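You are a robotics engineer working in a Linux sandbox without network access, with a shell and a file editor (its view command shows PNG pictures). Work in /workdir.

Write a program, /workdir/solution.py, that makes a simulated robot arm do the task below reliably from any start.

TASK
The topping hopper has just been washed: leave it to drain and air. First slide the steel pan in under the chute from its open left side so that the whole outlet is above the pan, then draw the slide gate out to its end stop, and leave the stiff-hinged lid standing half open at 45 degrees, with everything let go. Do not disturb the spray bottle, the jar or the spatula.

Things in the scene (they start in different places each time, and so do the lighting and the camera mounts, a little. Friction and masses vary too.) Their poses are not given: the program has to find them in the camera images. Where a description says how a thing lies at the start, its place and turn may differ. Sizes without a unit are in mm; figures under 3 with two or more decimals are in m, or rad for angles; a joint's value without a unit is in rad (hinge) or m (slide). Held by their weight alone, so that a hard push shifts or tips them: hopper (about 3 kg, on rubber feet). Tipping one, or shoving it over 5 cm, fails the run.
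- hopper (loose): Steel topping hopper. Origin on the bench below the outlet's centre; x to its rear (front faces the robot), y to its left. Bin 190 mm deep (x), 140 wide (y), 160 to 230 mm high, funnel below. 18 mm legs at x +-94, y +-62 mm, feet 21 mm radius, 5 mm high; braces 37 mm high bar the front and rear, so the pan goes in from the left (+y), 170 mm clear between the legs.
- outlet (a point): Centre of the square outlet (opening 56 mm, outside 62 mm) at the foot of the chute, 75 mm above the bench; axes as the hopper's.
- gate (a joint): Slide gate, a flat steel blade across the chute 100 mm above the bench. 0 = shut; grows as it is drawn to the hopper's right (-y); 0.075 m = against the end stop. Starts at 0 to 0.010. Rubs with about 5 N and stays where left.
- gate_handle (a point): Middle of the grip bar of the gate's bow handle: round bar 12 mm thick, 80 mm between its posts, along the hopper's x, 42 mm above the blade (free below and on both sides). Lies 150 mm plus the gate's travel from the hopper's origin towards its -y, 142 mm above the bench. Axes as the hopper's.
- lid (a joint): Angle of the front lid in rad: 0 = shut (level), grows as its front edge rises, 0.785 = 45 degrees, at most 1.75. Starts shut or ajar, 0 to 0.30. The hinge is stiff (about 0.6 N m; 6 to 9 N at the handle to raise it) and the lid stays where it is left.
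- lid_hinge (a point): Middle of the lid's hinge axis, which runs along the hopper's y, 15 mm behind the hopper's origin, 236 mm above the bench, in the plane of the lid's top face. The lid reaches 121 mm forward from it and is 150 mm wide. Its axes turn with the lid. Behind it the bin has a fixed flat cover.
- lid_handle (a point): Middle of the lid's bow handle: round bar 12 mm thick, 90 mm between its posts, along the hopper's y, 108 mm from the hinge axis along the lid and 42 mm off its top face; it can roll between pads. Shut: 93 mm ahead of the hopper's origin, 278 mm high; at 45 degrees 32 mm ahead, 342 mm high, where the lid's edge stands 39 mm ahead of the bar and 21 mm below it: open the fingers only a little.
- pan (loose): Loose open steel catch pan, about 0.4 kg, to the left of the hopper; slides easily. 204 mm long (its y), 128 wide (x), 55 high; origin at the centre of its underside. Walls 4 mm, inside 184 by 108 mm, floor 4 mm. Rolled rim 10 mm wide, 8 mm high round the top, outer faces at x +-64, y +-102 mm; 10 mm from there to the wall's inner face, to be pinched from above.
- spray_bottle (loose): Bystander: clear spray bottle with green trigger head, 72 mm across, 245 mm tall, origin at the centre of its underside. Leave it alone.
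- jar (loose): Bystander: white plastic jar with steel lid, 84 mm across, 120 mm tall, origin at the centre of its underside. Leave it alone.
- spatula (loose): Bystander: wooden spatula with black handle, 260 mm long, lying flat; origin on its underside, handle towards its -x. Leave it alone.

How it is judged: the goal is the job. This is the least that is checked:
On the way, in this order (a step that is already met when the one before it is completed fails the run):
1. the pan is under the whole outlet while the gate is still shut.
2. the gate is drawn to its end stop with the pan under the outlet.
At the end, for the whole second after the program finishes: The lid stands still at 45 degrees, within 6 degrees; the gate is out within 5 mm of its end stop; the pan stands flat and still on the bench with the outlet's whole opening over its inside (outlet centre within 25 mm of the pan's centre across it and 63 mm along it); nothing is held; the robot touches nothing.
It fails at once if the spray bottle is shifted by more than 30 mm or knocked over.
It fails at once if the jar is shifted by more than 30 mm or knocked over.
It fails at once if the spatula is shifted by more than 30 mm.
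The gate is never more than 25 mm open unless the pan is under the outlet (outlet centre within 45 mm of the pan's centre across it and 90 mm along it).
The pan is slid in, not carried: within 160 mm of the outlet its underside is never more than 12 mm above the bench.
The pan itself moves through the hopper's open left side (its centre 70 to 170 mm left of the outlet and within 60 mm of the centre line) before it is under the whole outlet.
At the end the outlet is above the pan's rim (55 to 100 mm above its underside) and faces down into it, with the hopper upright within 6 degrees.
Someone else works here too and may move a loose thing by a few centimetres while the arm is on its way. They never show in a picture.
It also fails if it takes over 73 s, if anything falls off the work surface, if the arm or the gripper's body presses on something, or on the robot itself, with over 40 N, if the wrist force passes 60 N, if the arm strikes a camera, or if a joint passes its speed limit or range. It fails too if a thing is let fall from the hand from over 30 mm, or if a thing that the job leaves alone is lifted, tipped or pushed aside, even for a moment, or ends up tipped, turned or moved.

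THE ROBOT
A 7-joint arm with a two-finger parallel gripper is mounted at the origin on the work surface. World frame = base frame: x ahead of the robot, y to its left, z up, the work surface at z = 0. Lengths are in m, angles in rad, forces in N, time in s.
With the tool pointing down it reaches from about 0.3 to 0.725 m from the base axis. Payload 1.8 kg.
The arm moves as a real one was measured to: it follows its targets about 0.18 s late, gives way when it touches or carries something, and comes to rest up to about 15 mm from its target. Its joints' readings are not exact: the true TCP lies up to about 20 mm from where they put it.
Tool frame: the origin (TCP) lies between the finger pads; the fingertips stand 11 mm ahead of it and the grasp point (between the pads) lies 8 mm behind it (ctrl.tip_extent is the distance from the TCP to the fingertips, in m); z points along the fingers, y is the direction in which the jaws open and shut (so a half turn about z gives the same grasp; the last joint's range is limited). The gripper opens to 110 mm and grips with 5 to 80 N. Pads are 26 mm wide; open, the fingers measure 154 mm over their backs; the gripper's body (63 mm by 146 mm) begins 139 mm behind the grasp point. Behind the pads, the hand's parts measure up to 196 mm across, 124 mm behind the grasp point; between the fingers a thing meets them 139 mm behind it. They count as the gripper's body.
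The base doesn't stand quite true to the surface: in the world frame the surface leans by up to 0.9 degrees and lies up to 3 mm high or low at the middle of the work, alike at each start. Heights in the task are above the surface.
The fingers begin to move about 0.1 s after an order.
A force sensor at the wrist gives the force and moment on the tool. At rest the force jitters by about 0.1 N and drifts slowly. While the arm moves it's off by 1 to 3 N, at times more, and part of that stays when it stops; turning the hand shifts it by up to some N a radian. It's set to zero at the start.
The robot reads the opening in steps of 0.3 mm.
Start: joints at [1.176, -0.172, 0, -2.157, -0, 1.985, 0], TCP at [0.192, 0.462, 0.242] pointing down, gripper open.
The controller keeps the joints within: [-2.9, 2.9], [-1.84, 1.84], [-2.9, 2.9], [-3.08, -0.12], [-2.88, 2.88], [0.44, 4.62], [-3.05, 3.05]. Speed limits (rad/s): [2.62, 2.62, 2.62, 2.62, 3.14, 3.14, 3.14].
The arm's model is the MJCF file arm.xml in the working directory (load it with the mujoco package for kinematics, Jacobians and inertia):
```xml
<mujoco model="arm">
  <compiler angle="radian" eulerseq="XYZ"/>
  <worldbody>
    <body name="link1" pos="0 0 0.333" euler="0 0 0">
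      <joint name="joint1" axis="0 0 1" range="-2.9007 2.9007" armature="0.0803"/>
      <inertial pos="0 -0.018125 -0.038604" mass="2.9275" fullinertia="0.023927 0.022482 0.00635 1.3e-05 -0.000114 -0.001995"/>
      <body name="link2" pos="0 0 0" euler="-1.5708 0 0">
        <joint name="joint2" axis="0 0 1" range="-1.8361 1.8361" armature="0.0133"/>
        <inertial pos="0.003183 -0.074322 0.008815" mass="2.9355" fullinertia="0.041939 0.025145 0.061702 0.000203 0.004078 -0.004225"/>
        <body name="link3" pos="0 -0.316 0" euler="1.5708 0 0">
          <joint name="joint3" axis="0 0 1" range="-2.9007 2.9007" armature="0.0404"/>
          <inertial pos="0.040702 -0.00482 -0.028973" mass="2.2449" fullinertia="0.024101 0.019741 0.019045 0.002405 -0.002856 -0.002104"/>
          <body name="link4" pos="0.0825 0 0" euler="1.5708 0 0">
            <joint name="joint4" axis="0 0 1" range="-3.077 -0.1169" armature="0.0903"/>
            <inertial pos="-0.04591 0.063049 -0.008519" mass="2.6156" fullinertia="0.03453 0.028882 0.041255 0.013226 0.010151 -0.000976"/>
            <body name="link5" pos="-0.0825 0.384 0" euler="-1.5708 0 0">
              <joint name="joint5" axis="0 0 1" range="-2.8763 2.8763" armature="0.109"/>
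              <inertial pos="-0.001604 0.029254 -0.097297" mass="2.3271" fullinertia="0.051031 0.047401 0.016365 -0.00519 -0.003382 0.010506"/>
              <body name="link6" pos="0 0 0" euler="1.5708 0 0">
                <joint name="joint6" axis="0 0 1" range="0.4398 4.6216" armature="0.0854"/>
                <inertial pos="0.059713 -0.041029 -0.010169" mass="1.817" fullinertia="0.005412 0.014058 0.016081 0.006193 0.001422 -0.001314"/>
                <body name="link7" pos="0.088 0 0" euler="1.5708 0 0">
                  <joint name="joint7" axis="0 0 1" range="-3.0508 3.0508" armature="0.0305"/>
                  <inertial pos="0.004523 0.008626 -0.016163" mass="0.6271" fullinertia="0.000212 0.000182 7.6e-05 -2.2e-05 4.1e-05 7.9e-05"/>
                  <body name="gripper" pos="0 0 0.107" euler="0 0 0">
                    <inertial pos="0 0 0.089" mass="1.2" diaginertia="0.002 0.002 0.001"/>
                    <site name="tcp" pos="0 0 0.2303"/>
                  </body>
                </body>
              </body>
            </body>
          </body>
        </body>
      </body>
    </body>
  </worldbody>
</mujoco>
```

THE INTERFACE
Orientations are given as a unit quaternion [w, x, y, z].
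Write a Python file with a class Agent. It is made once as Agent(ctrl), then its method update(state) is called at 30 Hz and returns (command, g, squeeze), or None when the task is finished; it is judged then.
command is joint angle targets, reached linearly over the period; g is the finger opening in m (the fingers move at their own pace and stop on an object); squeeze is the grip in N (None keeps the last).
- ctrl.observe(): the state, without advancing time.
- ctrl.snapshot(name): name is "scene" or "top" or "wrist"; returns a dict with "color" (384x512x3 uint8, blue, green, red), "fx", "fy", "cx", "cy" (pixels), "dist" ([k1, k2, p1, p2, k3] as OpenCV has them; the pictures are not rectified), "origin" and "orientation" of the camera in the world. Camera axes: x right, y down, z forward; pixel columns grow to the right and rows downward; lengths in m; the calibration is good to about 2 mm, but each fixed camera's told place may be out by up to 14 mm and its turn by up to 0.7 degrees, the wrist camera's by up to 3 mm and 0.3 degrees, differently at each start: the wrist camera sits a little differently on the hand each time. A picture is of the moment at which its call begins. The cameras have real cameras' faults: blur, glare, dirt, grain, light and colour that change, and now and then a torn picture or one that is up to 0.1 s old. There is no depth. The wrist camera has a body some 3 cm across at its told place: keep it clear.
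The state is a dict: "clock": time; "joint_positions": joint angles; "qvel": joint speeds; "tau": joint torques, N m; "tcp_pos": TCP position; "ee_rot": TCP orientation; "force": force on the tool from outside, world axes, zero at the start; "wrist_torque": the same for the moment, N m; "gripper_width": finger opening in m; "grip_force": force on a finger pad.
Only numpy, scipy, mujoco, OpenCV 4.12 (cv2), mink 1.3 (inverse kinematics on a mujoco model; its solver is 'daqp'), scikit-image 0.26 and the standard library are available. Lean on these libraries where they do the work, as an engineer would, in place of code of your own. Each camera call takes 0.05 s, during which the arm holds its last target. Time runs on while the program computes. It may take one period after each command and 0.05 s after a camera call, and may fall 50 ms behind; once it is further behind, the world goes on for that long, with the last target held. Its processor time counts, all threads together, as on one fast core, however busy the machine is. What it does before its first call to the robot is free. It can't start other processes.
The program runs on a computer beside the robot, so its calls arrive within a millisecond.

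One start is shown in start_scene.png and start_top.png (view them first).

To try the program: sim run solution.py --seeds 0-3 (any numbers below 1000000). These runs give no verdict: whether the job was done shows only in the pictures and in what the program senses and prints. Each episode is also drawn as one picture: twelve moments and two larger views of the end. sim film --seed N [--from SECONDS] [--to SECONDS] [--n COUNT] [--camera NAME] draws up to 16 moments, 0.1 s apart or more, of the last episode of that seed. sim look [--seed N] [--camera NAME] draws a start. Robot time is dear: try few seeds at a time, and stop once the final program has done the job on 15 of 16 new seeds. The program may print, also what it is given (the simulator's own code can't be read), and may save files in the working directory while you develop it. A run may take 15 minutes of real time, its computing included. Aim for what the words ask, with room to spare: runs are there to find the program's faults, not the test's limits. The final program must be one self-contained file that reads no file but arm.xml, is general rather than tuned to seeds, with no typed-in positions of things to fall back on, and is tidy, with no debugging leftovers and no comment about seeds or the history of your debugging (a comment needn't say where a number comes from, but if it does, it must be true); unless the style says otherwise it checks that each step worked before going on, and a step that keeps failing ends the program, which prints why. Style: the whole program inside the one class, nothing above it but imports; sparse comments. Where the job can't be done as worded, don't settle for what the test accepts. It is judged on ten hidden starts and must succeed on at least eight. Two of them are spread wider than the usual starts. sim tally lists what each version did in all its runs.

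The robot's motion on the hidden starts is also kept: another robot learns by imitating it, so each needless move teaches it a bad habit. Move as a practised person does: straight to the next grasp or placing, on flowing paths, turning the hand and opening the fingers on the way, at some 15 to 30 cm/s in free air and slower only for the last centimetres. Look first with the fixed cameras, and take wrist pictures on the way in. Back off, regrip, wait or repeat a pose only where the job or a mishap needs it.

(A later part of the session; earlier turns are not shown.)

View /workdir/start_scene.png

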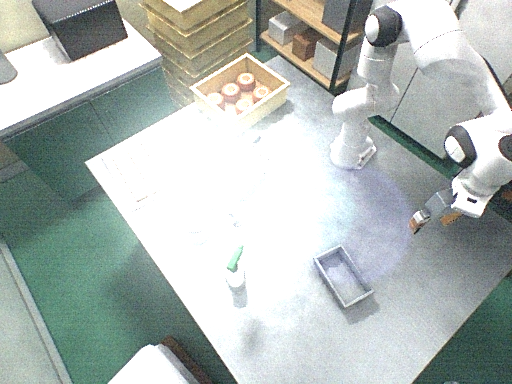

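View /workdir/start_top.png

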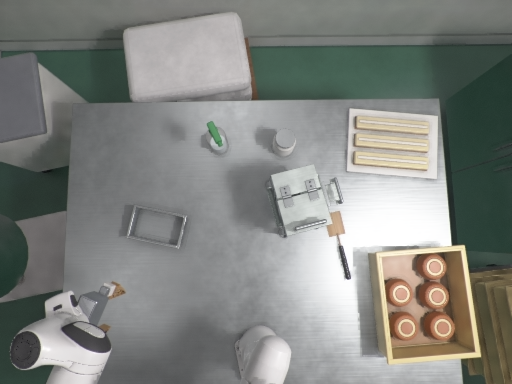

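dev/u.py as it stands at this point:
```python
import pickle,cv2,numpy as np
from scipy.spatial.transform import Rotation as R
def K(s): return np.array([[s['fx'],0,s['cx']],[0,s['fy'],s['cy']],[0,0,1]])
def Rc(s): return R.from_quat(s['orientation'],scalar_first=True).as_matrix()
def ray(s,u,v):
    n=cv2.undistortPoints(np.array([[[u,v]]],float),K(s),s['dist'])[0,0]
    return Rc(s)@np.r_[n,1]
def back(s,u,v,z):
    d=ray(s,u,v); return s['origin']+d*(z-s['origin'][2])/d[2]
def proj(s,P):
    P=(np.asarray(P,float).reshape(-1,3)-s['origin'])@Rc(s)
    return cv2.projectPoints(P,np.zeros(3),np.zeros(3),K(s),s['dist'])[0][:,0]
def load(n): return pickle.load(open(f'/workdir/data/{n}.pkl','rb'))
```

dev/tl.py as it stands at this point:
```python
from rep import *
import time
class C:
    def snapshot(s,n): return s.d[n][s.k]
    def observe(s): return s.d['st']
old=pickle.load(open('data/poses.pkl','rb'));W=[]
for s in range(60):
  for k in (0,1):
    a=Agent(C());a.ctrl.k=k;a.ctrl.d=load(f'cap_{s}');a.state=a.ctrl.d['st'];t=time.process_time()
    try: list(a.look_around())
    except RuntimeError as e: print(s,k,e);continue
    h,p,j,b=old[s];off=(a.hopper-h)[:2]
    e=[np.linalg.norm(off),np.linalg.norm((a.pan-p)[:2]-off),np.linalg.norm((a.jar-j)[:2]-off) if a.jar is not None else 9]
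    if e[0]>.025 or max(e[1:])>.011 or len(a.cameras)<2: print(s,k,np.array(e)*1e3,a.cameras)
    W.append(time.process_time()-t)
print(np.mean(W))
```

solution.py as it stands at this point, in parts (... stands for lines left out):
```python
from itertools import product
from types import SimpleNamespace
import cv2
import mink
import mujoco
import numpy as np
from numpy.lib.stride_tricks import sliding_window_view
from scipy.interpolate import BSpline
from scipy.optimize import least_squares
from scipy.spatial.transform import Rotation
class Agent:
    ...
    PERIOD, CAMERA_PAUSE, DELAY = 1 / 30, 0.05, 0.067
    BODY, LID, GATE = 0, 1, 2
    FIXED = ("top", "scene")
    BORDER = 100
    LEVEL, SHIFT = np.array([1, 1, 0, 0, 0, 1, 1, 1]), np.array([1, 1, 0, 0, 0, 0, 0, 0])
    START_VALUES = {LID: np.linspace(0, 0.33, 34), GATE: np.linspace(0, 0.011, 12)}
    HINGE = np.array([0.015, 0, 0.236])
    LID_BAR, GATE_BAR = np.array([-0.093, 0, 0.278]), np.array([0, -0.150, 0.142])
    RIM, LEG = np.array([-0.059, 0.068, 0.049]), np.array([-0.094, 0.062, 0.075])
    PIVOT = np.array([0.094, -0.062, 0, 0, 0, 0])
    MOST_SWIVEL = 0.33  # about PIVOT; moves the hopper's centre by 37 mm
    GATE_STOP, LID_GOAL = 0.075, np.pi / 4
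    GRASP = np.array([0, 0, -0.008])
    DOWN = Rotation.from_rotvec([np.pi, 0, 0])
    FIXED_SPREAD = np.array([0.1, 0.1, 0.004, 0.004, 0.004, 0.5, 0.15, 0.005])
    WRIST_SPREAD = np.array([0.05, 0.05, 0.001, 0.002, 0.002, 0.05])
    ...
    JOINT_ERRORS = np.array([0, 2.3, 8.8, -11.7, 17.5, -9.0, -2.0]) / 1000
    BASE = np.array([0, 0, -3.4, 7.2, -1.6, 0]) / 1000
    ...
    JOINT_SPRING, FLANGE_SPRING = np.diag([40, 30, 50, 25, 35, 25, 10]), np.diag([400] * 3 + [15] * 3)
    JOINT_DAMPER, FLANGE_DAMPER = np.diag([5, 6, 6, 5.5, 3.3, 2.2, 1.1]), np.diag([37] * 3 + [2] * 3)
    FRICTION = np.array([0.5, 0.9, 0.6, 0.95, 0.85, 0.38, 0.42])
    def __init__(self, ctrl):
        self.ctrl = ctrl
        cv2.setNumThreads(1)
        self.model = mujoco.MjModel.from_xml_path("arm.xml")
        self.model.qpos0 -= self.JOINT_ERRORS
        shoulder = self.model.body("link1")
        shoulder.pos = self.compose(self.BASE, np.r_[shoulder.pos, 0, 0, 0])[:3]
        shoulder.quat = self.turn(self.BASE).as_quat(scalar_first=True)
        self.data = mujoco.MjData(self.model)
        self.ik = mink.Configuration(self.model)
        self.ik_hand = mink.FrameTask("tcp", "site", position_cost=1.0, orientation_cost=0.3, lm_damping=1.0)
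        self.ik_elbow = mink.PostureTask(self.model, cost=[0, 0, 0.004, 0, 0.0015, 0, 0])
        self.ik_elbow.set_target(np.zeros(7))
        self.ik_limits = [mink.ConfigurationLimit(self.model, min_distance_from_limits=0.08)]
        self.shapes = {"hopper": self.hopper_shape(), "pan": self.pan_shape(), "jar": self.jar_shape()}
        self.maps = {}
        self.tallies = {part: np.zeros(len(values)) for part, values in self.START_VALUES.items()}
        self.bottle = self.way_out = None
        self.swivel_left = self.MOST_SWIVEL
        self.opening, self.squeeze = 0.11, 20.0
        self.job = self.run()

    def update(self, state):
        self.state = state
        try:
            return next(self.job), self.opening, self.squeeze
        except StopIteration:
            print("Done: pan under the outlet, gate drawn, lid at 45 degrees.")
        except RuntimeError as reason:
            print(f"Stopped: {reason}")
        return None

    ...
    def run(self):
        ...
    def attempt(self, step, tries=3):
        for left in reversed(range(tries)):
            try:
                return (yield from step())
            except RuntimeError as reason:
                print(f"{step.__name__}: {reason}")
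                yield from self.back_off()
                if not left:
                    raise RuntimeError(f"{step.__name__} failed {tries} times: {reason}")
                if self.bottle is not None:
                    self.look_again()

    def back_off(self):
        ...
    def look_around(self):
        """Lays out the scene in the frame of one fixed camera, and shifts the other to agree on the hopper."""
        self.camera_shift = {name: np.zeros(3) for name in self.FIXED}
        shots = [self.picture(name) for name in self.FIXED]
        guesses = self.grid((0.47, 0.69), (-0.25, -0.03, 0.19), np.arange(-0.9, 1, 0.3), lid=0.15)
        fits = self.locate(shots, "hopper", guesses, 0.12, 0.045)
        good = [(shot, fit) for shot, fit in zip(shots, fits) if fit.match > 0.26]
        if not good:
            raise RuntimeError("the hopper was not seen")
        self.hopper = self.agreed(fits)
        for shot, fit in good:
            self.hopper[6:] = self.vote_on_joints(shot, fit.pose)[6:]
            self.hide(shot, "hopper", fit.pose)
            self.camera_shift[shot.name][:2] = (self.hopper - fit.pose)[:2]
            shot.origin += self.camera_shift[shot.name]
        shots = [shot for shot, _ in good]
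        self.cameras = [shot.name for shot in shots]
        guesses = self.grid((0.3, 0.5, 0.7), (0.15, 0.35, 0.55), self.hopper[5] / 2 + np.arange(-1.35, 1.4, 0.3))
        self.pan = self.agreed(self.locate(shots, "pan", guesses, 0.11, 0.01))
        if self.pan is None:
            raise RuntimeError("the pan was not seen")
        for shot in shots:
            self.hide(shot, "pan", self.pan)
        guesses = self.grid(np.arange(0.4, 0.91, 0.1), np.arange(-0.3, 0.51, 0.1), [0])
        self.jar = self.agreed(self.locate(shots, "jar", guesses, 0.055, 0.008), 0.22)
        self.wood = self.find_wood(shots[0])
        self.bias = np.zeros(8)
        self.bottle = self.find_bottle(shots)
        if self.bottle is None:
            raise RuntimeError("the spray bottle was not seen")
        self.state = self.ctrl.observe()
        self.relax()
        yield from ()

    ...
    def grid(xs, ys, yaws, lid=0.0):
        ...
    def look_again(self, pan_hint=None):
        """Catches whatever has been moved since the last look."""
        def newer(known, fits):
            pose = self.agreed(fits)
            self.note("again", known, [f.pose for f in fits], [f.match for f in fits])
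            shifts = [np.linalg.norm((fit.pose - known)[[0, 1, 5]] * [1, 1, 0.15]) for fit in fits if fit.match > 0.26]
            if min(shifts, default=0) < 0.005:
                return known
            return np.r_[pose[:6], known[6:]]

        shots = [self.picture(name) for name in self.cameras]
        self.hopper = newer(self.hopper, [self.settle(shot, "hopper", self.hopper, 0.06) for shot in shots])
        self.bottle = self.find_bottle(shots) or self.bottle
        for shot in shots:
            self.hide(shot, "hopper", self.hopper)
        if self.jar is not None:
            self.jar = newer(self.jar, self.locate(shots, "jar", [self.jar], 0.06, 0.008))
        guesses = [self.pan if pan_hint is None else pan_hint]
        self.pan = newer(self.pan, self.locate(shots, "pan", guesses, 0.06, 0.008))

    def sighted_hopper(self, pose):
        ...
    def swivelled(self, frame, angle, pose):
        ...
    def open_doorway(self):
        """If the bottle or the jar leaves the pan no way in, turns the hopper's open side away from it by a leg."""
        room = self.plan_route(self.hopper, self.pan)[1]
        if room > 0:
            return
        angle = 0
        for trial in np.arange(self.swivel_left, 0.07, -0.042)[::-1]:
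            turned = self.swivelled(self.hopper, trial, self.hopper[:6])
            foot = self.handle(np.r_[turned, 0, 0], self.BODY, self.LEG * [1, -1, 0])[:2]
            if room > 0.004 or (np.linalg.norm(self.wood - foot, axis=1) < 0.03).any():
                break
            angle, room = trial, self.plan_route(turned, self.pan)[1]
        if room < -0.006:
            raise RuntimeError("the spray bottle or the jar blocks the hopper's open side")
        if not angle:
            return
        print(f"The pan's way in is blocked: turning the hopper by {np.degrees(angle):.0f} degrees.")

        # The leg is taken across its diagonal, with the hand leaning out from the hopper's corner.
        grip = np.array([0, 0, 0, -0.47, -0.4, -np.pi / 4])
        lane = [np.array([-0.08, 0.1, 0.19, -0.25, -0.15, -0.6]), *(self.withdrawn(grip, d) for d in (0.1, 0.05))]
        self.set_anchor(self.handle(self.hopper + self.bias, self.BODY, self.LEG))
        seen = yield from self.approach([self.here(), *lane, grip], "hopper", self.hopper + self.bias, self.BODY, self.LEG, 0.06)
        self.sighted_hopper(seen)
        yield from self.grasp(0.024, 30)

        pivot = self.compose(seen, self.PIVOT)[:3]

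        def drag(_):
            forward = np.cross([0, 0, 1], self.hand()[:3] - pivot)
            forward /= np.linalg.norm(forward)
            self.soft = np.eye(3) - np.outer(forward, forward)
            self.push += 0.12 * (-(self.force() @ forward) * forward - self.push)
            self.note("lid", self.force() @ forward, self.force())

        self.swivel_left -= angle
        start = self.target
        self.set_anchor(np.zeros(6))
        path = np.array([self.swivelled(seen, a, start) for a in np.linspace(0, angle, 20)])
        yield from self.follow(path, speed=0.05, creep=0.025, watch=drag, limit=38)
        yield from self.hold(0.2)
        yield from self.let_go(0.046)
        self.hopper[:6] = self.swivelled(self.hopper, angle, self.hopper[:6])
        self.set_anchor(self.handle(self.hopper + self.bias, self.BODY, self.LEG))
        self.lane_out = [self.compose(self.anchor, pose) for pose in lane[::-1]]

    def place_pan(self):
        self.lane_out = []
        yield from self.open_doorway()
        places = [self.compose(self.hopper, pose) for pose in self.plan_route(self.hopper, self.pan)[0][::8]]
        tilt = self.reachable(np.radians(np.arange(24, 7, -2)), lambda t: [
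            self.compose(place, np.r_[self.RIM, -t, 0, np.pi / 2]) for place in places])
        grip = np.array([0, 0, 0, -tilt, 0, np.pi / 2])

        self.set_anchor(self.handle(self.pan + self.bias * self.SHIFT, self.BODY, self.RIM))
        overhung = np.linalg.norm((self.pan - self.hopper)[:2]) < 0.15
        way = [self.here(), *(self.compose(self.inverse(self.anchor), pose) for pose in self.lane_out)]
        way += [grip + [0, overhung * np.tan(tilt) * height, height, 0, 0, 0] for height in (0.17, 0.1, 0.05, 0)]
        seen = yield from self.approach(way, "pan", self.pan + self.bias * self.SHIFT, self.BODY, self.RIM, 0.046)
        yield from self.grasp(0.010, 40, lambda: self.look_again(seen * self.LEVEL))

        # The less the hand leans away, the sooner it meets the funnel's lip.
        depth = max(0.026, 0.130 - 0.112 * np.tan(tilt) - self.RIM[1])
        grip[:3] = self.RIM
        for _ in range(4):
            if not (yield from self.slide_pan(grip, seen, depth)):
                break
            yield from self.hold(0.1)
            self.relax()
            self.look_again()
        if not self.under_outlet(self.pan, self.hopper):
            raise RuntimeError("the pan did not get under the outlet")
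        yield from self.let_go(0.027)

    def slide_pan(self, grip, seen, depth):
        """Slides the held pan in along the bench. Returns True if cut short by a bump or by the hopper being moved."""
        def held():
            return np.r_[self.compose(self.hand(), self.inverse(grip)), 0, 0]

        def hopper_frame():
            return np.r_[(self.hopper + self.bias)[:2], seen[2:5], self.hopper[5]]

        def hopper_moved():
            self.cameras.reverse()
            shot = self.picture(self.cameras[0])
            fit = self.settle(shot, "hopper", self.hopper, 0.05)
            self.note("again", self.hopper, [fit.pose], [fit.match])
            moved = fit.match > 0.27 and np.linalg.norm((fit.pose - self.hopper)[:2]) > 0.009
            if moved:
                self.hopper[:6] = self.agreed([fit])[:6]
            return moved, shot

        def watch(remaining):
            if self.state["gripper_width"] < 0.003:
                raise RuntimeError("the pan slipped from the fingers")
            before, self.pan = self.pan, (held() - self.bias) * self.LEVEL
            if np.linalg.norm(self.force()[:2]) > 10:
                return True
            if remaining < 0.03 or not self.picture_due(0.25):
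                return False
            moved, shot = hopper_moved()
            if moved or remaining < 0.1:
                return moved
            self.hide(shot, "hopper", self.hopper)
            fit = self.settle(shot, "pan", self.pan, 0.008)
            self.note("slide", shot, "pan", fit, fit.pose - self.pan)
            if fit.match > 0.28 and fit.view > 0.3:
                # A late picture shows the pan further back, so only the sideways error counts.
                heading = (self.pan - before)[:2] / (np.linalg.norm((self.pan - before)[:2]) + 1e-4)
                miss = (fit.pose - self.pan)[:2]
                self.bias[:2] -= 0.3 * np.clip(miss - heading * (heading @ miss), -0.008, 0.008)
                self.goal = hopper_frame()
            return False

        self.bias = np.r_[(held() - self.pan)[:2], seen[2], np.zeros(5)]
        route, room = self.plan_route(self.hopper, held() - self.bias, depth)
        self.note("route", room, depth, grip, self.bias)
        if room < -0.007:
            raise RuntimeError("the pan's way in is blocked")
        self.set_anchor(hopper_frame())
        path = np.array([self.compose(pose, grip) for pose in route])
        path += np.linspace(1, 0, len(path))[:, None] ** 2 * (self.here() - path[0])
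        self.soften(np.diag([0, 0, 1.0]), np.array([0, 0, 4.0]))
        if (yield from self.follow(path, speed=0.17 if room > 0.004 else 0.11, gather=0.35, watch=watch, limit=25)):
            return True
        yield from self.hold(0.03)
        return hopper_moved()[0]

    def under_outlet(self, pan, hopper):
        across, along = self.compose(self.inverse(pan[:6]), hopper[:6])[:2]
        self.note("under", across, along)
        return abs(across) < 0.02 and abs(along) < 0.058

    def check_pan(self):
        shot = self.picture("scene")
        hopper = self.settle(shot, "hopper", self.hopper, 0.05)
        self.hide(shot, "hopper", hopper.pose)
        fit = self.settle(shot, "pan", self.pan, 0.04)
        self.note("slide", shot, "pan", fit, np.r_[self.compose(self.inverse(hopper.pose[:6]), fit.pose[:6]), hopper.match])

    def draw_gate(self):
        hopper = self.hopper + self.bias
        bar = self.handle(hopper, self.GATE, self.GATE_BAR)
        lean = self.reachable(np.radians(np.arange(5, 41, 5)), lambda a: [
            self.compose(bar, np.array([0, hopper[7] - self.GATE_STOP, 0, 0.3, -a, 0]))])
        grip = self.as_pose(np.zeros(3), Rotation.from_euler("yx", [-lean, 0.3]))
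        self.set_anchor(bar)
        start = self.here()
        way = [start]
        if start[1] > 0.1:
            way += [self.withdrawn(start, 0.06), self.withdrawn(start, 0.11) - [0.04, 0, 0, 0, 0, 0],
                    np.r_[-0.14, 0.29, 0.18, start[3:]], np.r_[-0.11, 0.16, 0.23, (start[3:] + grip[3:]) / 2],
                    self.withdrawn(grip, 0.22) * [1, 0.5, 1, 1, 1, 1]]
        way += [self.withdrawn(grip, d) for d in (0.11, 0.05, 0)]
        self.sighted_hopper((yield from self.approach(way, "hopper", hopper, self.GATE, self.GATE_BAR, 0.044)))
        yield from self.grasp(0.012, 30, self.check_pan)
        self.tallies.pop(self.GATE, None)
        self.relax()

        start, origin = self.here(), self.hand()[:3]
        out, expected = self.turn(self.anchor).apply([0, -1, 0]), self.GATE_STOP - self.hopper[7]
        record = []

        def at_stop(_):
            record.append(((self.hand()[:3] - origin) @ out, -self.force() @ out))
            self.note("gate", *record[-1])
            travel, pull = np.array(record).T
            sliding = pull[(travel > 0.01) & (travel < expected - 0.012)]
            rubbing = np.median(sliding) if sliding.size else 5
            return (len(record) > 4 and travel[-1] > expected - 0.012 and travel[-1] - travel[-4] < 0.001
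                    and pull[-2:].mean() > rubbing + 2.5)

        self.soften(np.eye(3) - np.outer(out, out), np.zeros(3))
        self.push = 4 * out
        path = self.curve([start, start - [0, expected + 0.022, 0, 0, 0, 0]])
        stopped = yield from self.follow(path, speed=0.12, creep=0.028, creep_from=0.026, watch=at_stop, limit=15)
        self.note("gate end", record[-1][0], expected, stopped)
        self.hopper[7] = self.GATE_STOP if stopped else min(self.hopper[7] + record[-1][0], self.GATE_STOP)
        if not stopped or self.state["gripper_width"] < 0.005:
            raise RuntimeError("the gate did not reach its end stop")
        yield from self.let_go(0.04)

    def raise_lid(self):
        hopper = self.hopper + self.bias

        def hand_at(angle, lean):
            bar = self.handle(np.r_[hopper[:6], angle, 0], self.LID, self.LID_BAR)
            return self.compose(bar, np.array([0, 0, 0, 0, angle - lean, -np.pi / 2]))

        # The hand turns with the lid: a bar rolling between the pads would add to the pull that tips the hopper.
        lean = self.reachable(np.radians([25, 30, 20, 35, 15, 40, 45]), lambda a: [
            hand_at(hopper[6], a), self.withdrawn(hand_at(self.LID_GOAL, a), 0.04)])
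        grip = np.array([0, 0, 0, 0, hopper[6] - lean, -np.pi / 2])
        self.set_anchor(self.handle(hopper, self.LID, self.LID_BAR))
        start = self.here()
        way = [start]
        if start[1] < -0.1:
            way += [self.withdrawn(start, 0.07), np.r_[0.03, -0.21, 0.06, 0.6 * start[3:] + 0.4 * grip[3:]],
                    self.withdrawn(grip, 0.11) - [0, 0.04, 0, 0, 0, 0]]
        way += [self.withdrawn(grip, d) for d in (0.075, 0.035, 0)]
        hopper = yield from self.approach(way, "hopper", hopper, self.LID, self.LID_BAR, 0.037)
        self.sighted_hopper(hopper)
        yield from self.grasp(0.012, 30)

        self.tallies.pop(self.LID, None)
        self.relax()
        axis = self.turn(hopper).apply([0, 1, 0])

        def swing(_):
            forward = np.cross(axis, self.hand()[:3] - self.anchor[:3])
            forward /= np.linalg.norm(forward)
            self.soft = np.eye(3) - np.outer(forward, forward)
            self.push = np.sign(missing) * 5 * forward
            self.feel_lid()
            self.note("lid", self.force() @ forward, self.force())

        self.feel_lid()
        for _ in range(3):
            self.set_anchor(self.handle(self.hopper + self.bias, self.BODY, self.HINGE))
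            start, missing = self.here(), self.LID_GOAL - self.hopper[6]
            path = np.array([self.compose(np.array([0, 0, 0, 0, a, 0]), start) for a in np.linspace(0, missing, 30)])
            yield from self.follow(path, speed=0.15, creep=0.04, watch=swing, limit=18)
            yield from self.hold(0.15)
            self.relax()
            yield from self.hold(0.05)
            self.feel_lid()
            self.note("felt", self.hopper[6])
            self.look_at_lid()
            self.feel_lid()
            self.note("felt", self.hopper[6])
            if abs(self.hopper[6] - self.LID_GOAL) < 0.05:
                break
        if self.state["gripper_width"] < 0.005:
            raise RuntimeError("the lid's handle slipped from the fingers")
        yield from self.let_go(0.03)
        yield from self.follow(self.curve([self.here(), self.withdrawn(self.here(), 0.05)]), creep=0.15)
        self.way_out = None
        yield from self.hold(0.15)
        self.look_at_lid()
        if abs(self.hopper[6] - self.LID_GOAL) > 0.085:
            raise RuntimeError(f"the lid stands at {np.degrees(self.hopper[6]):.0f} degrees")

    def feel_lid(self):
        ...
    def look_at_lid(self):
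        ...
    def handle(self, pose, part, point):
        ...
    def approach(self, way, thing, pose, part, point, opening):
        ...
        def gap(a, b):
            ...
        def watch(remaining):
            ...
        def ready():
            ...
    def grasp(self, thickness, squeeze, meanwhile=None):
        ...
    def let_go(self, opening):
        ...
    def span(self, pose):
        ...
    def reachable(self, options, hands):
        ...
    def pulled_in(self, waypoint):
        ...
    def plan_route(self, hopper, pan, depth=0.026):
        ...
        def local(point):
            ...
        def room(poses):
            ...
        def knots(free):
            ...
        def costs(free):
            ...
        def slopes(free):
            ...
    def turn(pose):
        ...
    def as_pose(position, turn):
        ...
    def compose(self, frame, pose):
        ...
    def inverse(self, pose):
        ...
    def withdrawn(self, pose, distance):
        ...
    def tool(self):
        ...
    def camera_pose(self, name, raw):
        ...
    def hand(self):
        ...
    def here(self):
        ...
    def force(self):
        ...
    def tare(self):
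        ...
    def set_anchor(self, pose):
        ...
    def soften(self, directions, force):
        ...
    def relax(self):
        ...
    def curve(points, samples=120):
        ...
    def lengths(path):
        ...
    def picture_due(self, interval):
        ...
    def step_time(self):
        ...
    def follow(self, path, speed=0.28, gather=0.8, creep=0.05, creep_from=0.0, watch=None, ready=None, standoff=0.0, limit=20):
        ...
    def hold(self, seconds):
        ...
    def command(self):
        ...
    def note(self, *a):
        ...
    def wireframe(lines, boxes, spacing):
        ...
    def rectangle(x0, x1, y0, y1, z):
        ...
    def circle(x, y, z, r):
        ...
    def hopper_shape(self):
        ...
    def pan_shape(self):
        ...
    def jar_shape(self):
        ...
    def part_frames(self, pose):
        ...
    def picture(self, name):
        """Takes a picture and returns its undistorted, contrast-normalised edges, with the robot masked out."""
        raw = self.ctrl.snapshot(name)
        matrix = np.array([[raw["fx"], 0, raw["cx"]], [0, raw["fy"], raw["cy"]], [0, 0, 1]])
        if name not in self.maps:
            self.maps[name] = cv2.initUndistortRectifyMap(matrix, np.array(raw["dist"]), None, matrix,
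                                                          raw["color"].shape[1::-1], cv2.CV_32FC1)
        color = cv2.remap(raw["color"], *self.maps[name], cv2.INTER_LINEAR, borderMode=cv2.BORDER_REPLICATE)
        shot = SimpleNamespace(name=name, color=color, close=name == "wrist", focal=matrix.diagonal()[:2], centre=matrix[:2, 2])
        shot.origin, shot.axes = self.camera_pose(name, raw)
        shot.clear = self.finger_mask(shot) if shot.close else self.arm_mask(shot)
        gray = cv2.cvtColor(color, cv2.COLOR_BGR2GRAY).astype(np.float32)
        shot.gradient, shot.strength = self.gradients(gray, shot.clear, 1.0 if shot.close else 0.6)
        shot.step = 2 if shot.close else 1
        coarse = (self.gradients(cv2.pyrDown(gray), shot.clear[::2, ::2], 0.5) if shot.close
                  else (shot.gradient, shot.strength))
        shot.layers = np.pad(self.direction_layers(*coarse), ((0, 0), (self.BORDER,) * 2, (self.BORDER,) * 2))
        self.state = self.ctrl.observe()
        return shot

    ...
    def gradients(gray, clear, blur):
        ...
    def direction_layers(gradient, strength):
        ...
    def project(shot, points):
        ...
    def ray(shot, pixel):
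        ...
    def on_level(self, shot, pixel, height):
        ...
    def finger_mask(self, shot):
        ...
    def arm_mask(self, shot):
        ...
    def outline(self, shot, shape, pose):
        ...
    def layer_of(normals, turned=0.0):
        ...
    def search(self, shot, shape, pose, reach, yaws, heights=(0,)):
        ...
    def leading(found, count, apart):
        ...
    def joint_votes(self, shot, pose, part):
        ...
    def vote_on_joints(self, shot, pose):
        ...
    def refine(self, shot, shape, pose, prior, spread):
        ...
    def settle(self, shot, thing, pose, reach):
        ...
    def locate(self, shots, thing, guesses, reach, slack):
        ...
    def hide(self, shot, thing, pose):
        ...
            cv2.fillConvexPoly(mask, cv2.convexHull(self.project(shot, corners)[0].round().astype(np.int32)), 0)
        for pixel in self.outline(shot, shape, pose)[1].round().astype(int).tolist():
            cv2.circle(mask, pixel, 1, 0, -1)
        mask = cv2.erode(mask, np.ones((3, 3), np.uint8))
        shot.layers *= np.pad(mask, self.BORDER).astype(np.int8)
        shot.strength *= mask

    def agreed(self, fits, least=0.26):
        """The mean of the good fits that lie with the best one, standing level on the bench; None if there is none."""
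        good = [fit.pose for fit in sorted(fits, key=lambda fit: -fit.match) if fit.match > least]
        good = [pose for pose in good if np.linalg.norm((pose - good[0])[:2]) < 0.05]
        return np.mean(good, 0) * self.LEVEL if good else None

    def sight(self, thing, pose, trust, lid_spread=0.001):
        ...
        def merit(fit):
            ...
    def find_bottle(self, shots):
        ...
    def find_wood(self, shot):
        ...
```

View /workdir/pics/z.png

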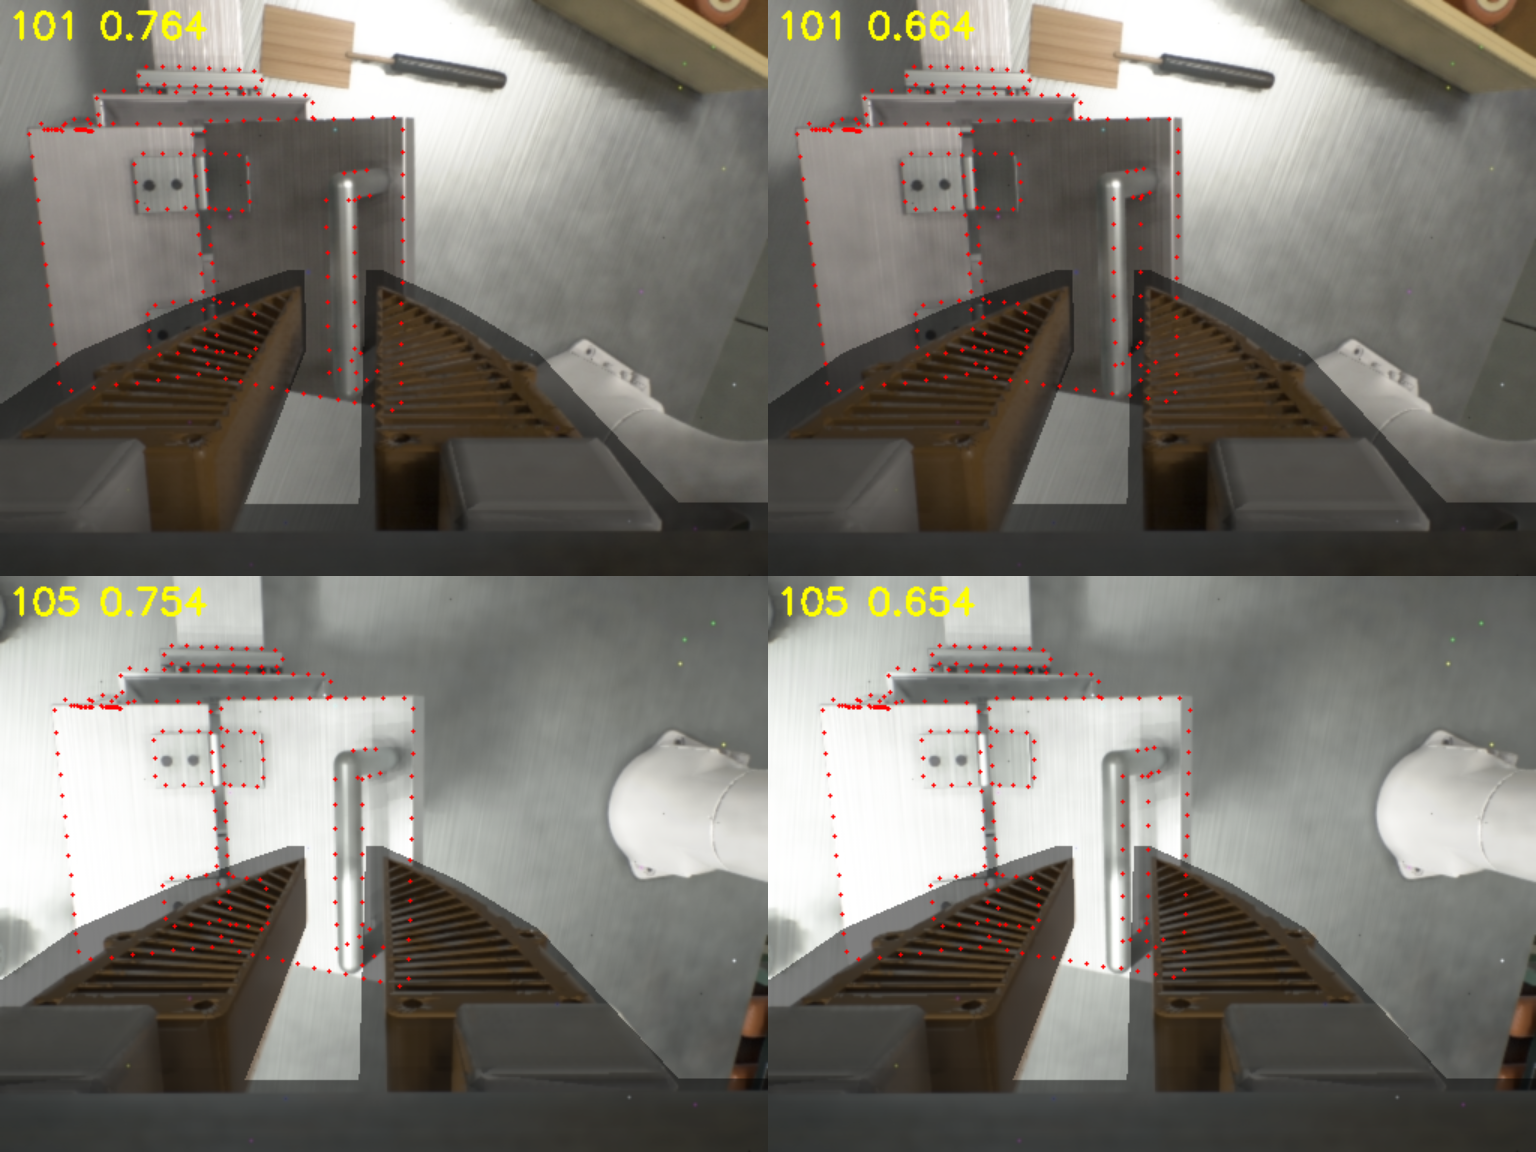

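```bash
cd /workdir/dev && export OMP_NUM_THREADS=1; cp ../solution.py v8.py; cat > e1.py <<'E'
exec(open('ed.py').read())
rp('''        self.bottle = self.way_out = None
        self.swivel_left''','''        self.camera_shift = {name: np.zeros(3) for name in self.FIXED}
        self.bias = np.zeros(8)  # the hopper as the arm meets it, less the hopper as the fixed cameras see it
        self.way_out, self.lane_to_pan = None, []
        self.swivel_left''')
rp('''                if self.bottle is not None:
                    self.look_again()''','''                if step != self.look_around:
                    self.look_again()''')
rp('''        self.camera_shift = {name: np.zeros(3) for name in self.FIXED}
        shots = [self.picture(name) for name in self.FIXED]''','''        shots = [self.picture(name) for name in self.FIXED]''')
rp('''            self.camera_shift[shot.name][:2] = (self.hopper - fit.pose)[:2]
            shot.origin += self.camera_shift[shot.name]
''','''            shift = np.r_[(self.hopper - fit.pose)[:2], 0]
            self.camera_shift[shot.name] += shift
            shot.origin += shift
''')
rp('''        self.bias = np.zeros(8)
        self.bottle = self.find_bottle(shots)
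''','''        self.bottle = self.find_bottle(shots)
''')
rp('''        self.state = self.ctrl.observe()
        self.relax()
        yield from ()
''','''        self.state = self.ctrl.observe()
        self.relax()
        yield self.command()
''')
rp('''            pose = self.agreed(fits)
            self.note("again"''','''            self.note("again"''')
rp('''            return np.r_[pose[:6], known[6:]]
''','''            return np.r_[self.agreed(fits, apart=0.01)[:6], known[6:]]
''')
rp('''    def agreed(self, fits, least=0.26):''','''    def agreed(self, fits, least=0.26, apart=0.05):''')
rp('''(pose - good[0])[:2]) < 0.05]''','''(pose - good[0])[:2]) < apart]''')
rp('''        self.lane_out = [self.compose(self.anchor, pose) for pose in lane[::-1]]
''','''        self.lane_to_pan = [self.compose(self.anchor, pose) for pose in lane[::-1]]
''')
rp('''        self.lane_out = []
        yield from self.open_doorway()
''','''        distance = np.linalg.norm((self.pan - self.hopper)[:2])
        if distance > 0.18:
            yield from self.open_doorway()
''')
rp('''        overhung = np.linalg.norm((self.pan - self.hopper)[:2]) < 0.15
        way = [self.here(), *(self.compose(self.inverse(self.anchor), pose) for pose in self.lane_out)]
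        way += [grip + [0, overhung * np.tan(tilt) * height, height, 0, 0, 0] for height in (0.17, 0.1, 0.05, 0)]
''','''        slant = np.tan(tilt) if distance < 0.15 else 0
        way = [self.here(), *(self.compose(self.inverse(self.anchor), pose) for pose in self.lane_to_pan)]
        way += [grip + [0, slant * height, height, 0, 0, 0] for height in (0.17, 0.1, 0.05, 0)]
        self.lane_to_pan = []
''')
rp('''            if not (yield from self.slide_pan(grip, seen, depth)):
                break
            yield from self.hold(0.1)
            self.relax()
            self.look_again()
        if not self.under_outlet(self.pan, self.hopper):
''','''            if not (yield from self.slide_pan(grip, seen, depth)):
                break
            yield from self.hold(0.15)
            self.relax()
            self.pan = (self.held(grip) - self.bias) * self.LEVEL
            self.look_again()
        if not self.under_outlet(self.pan, self.hopper):
''')
rp('''    def slide_pan(self, grip, seen, depth):
        """Slides the held pan in along the bench. Returns True if cut short by a bump or by the hopper being moved."""
        def held():
            return np.r_[self.compose(self.hand(), self.inverse(grip)), 0, 0]

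''','''    def held(self, grip):
        return np.r_[self.compose(self.hand(), self.inverse(grip)), 0, 0]

    def slide_pan(self, grip, seen, depth):
        """Slides the held pan in along the bench. Returns True if cut short by a bump or by the hopper being moved."""
''')
s=s.replace('(held()','(self.held(grip)').replace(', held() -',', self.held(grip) -')
rp('''            if moved:
                self.hopper[:6]''','''            if moved:
                print("The hopper has been moved: planning the pan's way afresh.")
                self.hopper[:6]''')
between('    def under_outlet','    def draw_gate','''    def outlet_offset(self, pan, hopper):
        """How far the outlet lies from the pan's centre, across the pan and along it."""
        return np.abs(self.compose(self.inverse(pan[:6]), hopper[:6])[:2])

    def under_outlet(self, pan, hopper):
        return (self.outlet_offset(pan, hopper) < [0.02, 0.058]).all()

    def check_pan(self):
        """Objects if two pictures running show the pan away from the outlet, where it was left."""
        for _ in range(2):
            shot = self.picture("scene")
            hopper = self.settle(shot, "hopper", self.hopper, 0.05)
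            self.hide(shot, "hopper", hopper.pose)
            left, pan = (self.settle(shot, "pan", self.pan, reach) for reach in (0.006, 0.06))
            self.note("slide", shot, "pan", pan, np.r_[self.compose(self.inverse(hopper.pose[:6]), pan.pose[:6]), hopper.match])
            pan = pan if pan.match > left.match + 0.03 else left
            if min(hopper.match, pan.match) < 0.26:
                print("The pan is hard to see under the hopper: going by where the hand left it.")
                return
            if self.under_outlet(pan.pose, hopper.pose):
                across, along = 1000 * self.outlet_offset(pan.pose, hopper.pose)
                print(f"The outlet is {across:.0f} mm across and {along:.0f} mm along from the pan's centre.")
                return
        self.hopper[:6], self.pan = (hopper.pose * self.LEVEL)[:6], pan.pose * self.LEVEL
        raise RuntimeError("the pan is not under the outlet")

''')
rp('''    def draw_gate(self):
        hopper''','''    def draw_gate(self):
        if not self.under_outlet(self.pan, self.hopper):
            yield from self.place_pan()
        hopper''')
rp('''            way += [self.withdrawn(start, 0.06), self.withdrawn(start, 0.11) - [0.04, 0, 0, 0, 0, 0],
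                    np.r_[-0.14, 0.29, 0.18, start[3:]], np.r_[-0.11, 0.16, 0.23, (start[3:] + grip[3:]) / 2],
                    self.withdrawn(grip, 0.22) * [1, 0.5, 1, 1, 1, 1]]
''','''            over = [np.r_[-0.14, 0.29, 0.18, start[3:]], np.r_[-0.11, 0.16, 0.23, (start[3:] + grip[3:]) / 2],
                    self.withdrawn(grip, 0.22) * [1, 0.5, 1, 1, 1, 1]]
            way += [self.withdrawn(start, 0.06), self.withdrawn(start, 0.11) - [0.04, 0, 0, 0, 0, 0], *over]
            self.lane_to_pan = [self.compose(bar, pose) for pose in over[::-1]]
''')
rp('''            raise RuntimeError("the gate did not reach its end stop")
''','''            raise RuntimeError("the gate did not reach its end stop")
        print(f"The gate met its end stop after {1000 * record[-1][0]:.0f} mm of an expected {1000 * expected:.0f}.")
''')
rp('''            raise RuntimeError(f"the lid stands at {np.degrees(self.hopper[6]):.0f} degrees")
''','''            raise RuntimeError(f"the lid stands at {np.degrees(self.hopper[6]):.0f} degrees")
        print(f"The lid stands at {np.degrees(self.hopper[6]):.1f} degrees.")
''')
rp('''print("Done: pan under the outlet, gate drawn, lid at 45 degrees.")''','''print("Done.")''')
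save()
E
python e1.py; python tl.py; python - <<'E'
import pickle,numpy as np
np.set_printoptions(precision=3,suppress=True,linewidth=200)
old=pickle.load(open('/workdir/data/poses.pkl','rb'))
V=[old[s] for s in range(60)]
for i,n in enumerate(['hop','pan','jar']):
    A=np.array([v[i] for v in V if v[i] is not None]);print(n,A.min(0),A.max(0))
print(type(V[0][3]),V[0][3])
from u import *
d=load('run_102');L=d['log'];T=np.array([l['now'] for l in L]);H=np.array([l['hand'][:3] for l in L])
t=np.arange(T[0],T[-1],.15);P=np.array([np.interp(t,T,c) for c in H.T]).T
print((np.linalg.norm(np.diff(P,axis=0),axis=1)/.15*100).round().astype(int))
E
```

```text
hop [ 0.487 -0.23  -0.002 -0.002 -0.002 -0.62  -0.03  -0.003] [0.691 0.083 0.003 0.001 0.002 0.556 0.292 0.006]
pan [ 0.361  0.138 -0.003 -0.001 -0.001 -0.362  0.     0.   ] [0.634 0.43  0.002 0.001 0.001 0.344 0.    0.   ]
jar [ 0.711 -0.239 -0.001 -0.    -0.001 -0.296  0.     0.   ] [0.889 0.085 0.    0.    0.    0.369 0.    0.   ]
<class 'numpy.ndarray'> [[0.772 0.151]
 [0.772 0.148]
 [0.769 0.161]
 [0.769 0.158]
 [0.769 0.155]
 [0.769 0.151]
 [0.769 0.148]
 [0.769 0.145]
 [0.766 0.168]
 [0.766 0.164]
 [0.766 0.161]
 [0.766 0.158]
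 [0.766 0.155]
 [0.766 0.151]
 [0.766 0.148]
 [0.766 0.145]
 [0.766 0.142]
 [0.763 0.177]
 [0.763 0.174]
 [0.763 0.171]
 [0.763 0.168]
 [0.762 0.164]
 [0.762 0.161]
 [0.762 0.158]
 [0.762 0.155]
 [0.762 0.151]
 [0.762 0.148]
 [0.762 0.145]
 [0.762 0.142]
 [0.759 0.187]
 [0.759 0.184]
 [0.759 0.181]
 [0.759 0.177]
 [0.759 0.174]
 [0.759 0.171]
 [0.759 0.168]
 [0.759 0.164]
 [0.759 0.161]
 [0.759 0.158]
 [0.759 0.155]
 [0.759 0.151]
 [0.759 0.148]
 [0.759 0.145]
 [0.759 0.142]
 [0.759 0.138]
 [0.756 0.194]
 [0.756 0.19 ]
 [0.756 0.187]
 [0.756 0.184]
 [0.756 0.181]
 [0.756 0.177]
 [0.756 0.174]
 [0.756 0.171]
 [0.756 0.168]
 [0.756 0.164]
 [0.756 0.161]
 [0.756 0.158]
 [0.756 0.155]
 [0.756 0.151]
 [0.756 0.148]
 [0.756 0.145]
 [0.756 0.142]
 [0.756 0.138]
 [0.753 0.203]
 [0.753 0.2  ]
 [0.753 0.197]
 [0.753 0.194]
 [0.753 0.19 ]
 [0.753 0.187]
 [0.753 0.184]
 [0.753 0.181]
 [0.753 0.177]
 [0.753 0.174]
 [0.753 0.171]
 [0.752 0.168]
 [0.752 0.164]
 [0.752 0.161]
 [0.752 0.158]
 [0.752 0.155]
 [0.752 0.151]
 [0.752 0.148]
 [0.752 0.145]
 [0.752 0.142]
 [0.75  0.206]
 [0.75  0.203]
 [0.75  0.2  ]
 [0.749 0.197]
 [0.749 0.193]
 [0.749 0.19 ]
 [0.749 0.187]
 [0.749 0.184]
 [0.749 0.181]
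 [0.749 0.177]
 [0.749 0.174]
 [0.749 0.171]
 [0.749 0.168]
 [0.749 0.164]
 [0.749 0.161]
 [0.749 0.158]
 [0.749 0.155]
 [0.749 0.151]
 [0.749 0.148]
 [0.749 0.145]
 [0.749 0.142]
 [0.746 0.21 ]
 [0.746 0.206]
 [0.746 0.203]
 [0.746 0.2  ]
 [0.746 0.197]
 [0.746 0.193]
 [0.746 0.19 ]
 [0.746 0.187]
 [0.746 0.184]
 [0.746 0.18 ]
 [0.746 0.177]
 [0.746 0.174]
 [0.746 0.171]
 [0.746 0.168]
 [0.746 0.164]
 [0.746 0.161]
 [0.746 0.158]
 [0.746 0.155]
 [0.746 0.151]
 [0.746 0.148]
 [0.746 0.145]
 [0.743 0.213]
 [0.743 0.21 ]
 [0.743 0.206]
 [0.743 0.203]
 [0.743 0.2  ]
 [0.743 0.197]
 [0.743 0.193]
 [0.743 0.19 ]
 [0.743 0.187]
 [0.743 0.184]
 [0.743 0.18 ]
 [0.743 0.177]
 [0.743 0.174]
 [0.743 0.171]
 [0.742 0.168]
 [0.742 0.164]
 [0.742 0.161]
 [0.742 0.158]
 [0.742 0.155]
 [0.742 0.151]
 [0.742 0.148]
 [0.74  0.216]
 [0.74  0.213]
 [0.74  0.21 ]
 [0.74  0.206]
 [0.74  0.203]
 [0.74  0.2  ]
 [0.739 0.197]
 [0.739 0.193]
 [0.739 0.19 ]
 [0.739 0.187]
 [0.739 0.184]
 [0.739 0.18 ]
 [0.739 0.177]
 [0.739 0.174]
 [0.739 0.171]
 [0.739 0.167]
 [0.739 0.164]
 [0.739 0.161]
 [0.739 0.158]
 [0.739 0.155]
 [0.739 0.151]
 [0.736 0.219]
 [0.736 0.216]
 [0.736 0.213]
 [0.736 0.21 ]
 [0.736 0.206]
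 [0.736 0.203]
 [0.736 0.2  ]
 [0.736 0.197]
 [0.736 0.193]
 [0.736 0.19 ]
 [0.736 0.187]
 [0.736 0.184]
 [0.736 0.18 ]
 [0.736 0.158]
 [0.736 0.155]
 [0.733 0.219]
 [0.733 0.216]
 [0.733 0.213]
 [0.733 0.21 ]
 [0.733 0.206]
 [0.733 0.203]
 [0.733 0.2  ]
 [0.733 0.197]
 [0.733 0.193]
 [0.733 0.19 ]
 [0.733 0.187]
 [0.73  0.216]
 [0.73  0.213]
 [0.73  0.21 ]
 [0.73  0.206]
 [0.73  0.203]
 [0.73  0.2  ]]
[ 1 13 25 29 25 25 24 21 24 26 18  8  4  2  1  0  2 10 15 18 16 15 16 16  3  4  3 14 18 17 14 11  7  3  0  1 12 27 33 30 26 26 27 25 23 21 21 22 23 23 23 23 22 26 28 32 20  8  4  3  1  0  5 13 13  8
  4  2  3  1  0  0  1  9 25 31 27 21 21 22 23 19 22 27 23 18 24 19  6  3  0  1  1  5  8 12  7  3  1  0  0  3 16 14]
Traceback (most recent call last):
  File "/workdir/dev/tl.py", line 10, in <module>
    try: list(a.look_around())
         ~~~~^^^^^^^^^^^^^^^^^
  File "/workdir/solution.py", line 148, in look_around
    yield self.command()
          ~~~~~~~~~~~~^^
  File "/workdir/solution.py", line 722, in command
    self.give += self.soft @ (self.force() - self.wanted_force) * 0.004 * dt
                              ~~~~~~~~~~^^
  File "/workdir/solution.py", line 636, in force
    return self.state["force"] - self.force_zero
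                                 ^^^^^^^^^^^^^^^
AttributeError: 'Agent' object has no attribute 'force_zero'
```

```bash
cd /workdir/dev && export OMP_NUM_THREADS=1; sed -i "s/t=time.process_time()$/a.tare();t=time.process_time()/" tl.py; python tl.py; python - <<'E'
import pickle,numpy as np
np.set_printoptions(precision=3,suppress=True,linewidth=200)
old=pickle.load(open('/workdir/data/poses.pkl','rb'))
B=np.array([old[s][3].mean(0) for s in range(60)]);print(B.min(0),B.max(0))
H=np.array([old[s][0] for s in range(60)]);P=np.array([old[s][1] for s in range(60)])
print(np.sort(H[:,0]),np.sort(H[:,1]),np.sort(H[:,5]),np.sort(P[:,0]),np.sort(P[:,1]),np.sort(P[:,5]),np.sort(B[:,0]),np.sort(B[:,1]),np.sort(np.linalg.norm((H-P)[:,:2],axis=1)),sep='\n')
E
```

View /workdir/start_top.png

```text
2 0 [10.4 12.2  2.7] ['top', 'scene']
2 1 [10.4 12.2  2.3] ['top', 'scene']
0.4848552999333336
[0.666 0.057] [0.836 0.262]
[0.487 0.495 0.495 0.498 0.501 0.508 0.511 0.516 0.52  0.524 0.526 0.531 0.535 0.536 0.537 0.537 0.538 0.546 0.559 0.561 0.563 0.565 0.565 0.567 0.571 0.573 0.574 0.574 0.583 0.583 0.587 0.591 0.592
 0.593 0.597 0.598 0.601 0.604 0.605 0.607 0.61  0.613 0.614 0.618 0.619 0.625 0.625 0.626 0.627 0.631 0.636 0.638 0.64  0.646 0.648 0.657 0.659 0.669 0.67  0.691]
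[-0.23  -0.214 -0.205 -0.203 -0.201 -0.195 -0.191 -0.182 -0.181 -0.171 -0.17  -0.164 -0.16  -0.155 -0.154 -0.153 -0.145 -0.139 -0.139 -0.138 -0.13  -0.129 -0.112 -0.107 -0.102 -0.094 -0.094 -0.09
 -0.088 -0.082 -0.081 -0.078 -0.075 -0.069 -0.068 -0.061 -0.059 -0.054 -0.053 -0.05  -0.05  -0.048 -0.045 -0.042 -0.042 -0.039 -0.033 -0.028 -0.022 -0.016 -0.015 -0.015 -0.014 -0.014 -0.011 -0.003
 -0.001  0.011  0.058  0.083]
[-0.62  -0.527 -0.507 -0.455 -0.451 -0.449 -0.435 -0.411 -0.379 -0.334 -0.325 -0.318 -0.317 -0.307 -0.304 -0.3   -0.287 -0.277 -0.276 -0.263 -0.232 -0.191 -0.175 -0.162 -0.156 -0.144 -0.137 -0.136
 -0.132 -0.124 -0.101 -0.095 -0.079 -0.069 -0.068 -0.061 -0.035 -0.02  -0.017 -0.004  0.027  0.066  0.075  0.089  0.099  0.104  0.118  0.166  0.174  0.188  0.195  0.22   0.224  0.25   0.252  0.261
  0.335  0.437  0.474  0.556]
[0.361 0.404 0.416 0.423 0.438 0.449 0.45  0.457 0.458 0.461 0.462 0.463 0.463 0.463 0.47  0.477 0.483 0.487 0.488 0.497 0.498 0.499 0.499 0.504 0.507 0.508 0.52  0.521 0.524 0.527 0.53  0.536 0.541
 0.541 0.544 0.544 0.561 0.561 0.565 0.569 0.569 0.572 0.574 0.589 0.59  0.591 0.592 0.592 0.596 0.597 0.597 0.599 0.6   0.6   0.609 0.615 0.624 0.626 0.633 0.634]
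[0.138 0.143 0.16  0.164 0.171 0.194 0.202 0.203 0.205 0.21  0.213 0.214 0.214 0.216 0.219 0.223 0.229 0.233 0.242 0.25  0.251 0.255 0.256 0.259 0.277 0.279 0.285 0.288 0.291 0.293 0.294 0.296 0.296
 0.304 0.306 0.307 0.308 0.311 0.314 0.318 0.32  0.322 0.324 0.341 0.343 0.349 0.354 0.356 0.358 0.358 0.36  0.364 0.365 0.378 0.39  0.395 0.396 0.398 0.412 0.43 ]
[-0.362 -0.34  -0.336 -0.331 -0.316 -0.303 -0.288 -0.274 -0.273 -0.258 -0.251 -0.251 -0.251 -0.237 -0.228 -0.219 -0.198 -0.185 -0.118 -0.109 -0.105 -0.101 -0.1   -0.098 -0.084 -0.067 -0.061 -0.003
  0.003  0.02   0.026  0.034  0.039  0.049  0.071  0.083  0.083  0.13   0.141  0.143  0.145  0.157  0.164  0.196  0.207  0.208  0.224  0.229  0.24   0.25   0.253  0.263  0.275  0.285  0.29   0.29
  0.32   0.328  0.338  0.344]
[0.666 0.69  0.694 0.698 0.702 0.703 0.705 0.707 0.711 0.717 0.723 0.725 0.727 0.727 0.728 0.728 0.735 0.737 0.737 0.738 0.74  0.741 0.742 0.744 0.745 0.746 0.746 0.746 0.747 0.748 0.749 0.75  0.751
 0.756 0.757 0.757 0.757 0.759 0.76  0.764 0.765 0.765 0.766 0.767 0.767 0.768 0.769 0.771 0.771 0.773 0.774 0.774 0.779 0.78  0.78  0.789 0.793 0.794 0.795 0.836]
[0.057 0.113 0.117 0.125 0.137 0.14  0.144 0.147 0.15  0.153 0.155 0.157 0.158 0.162 0.163 0.17  0.17  0.171 0.171 0.171 0.172 0.176 0.176 0.178 0.179 0.179 0.179 0.183 0.184 0.188 0.191 0.191 0.192
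 0.194 0.196 0.197 0.197 0.198 0.199 0.199 0.2   0.201 0.209 0.216 0.219 0.22  0.221 0.222 0.223 0.227 0.228 0.229 0.239 0.241 0.242 0.244 0.245 0.255 0.259 0.262]
[0.227 0.241 0.266 0.273 0.278 0.278 0.286 0.287 0.291 0.293 0.31  0.318 0.321 0.322 0.322 0.333 0.357 0.357 0.358 0.359 0.359 0.36  0.368 0.374 0.375 0.376 0.383 0.385 0.386 0.397 0.4   0.402 0.403
 0.409 0.411 0.415 0.417 0.42  0.425 0.426 0.433 0.438 0.439 0.441 0.451 0.458 0.458 0.465 0.467 0.469 0.47  0.476 0.48  0.488 0.492 0.496 0.508 0.517 0.536 0.583]
```

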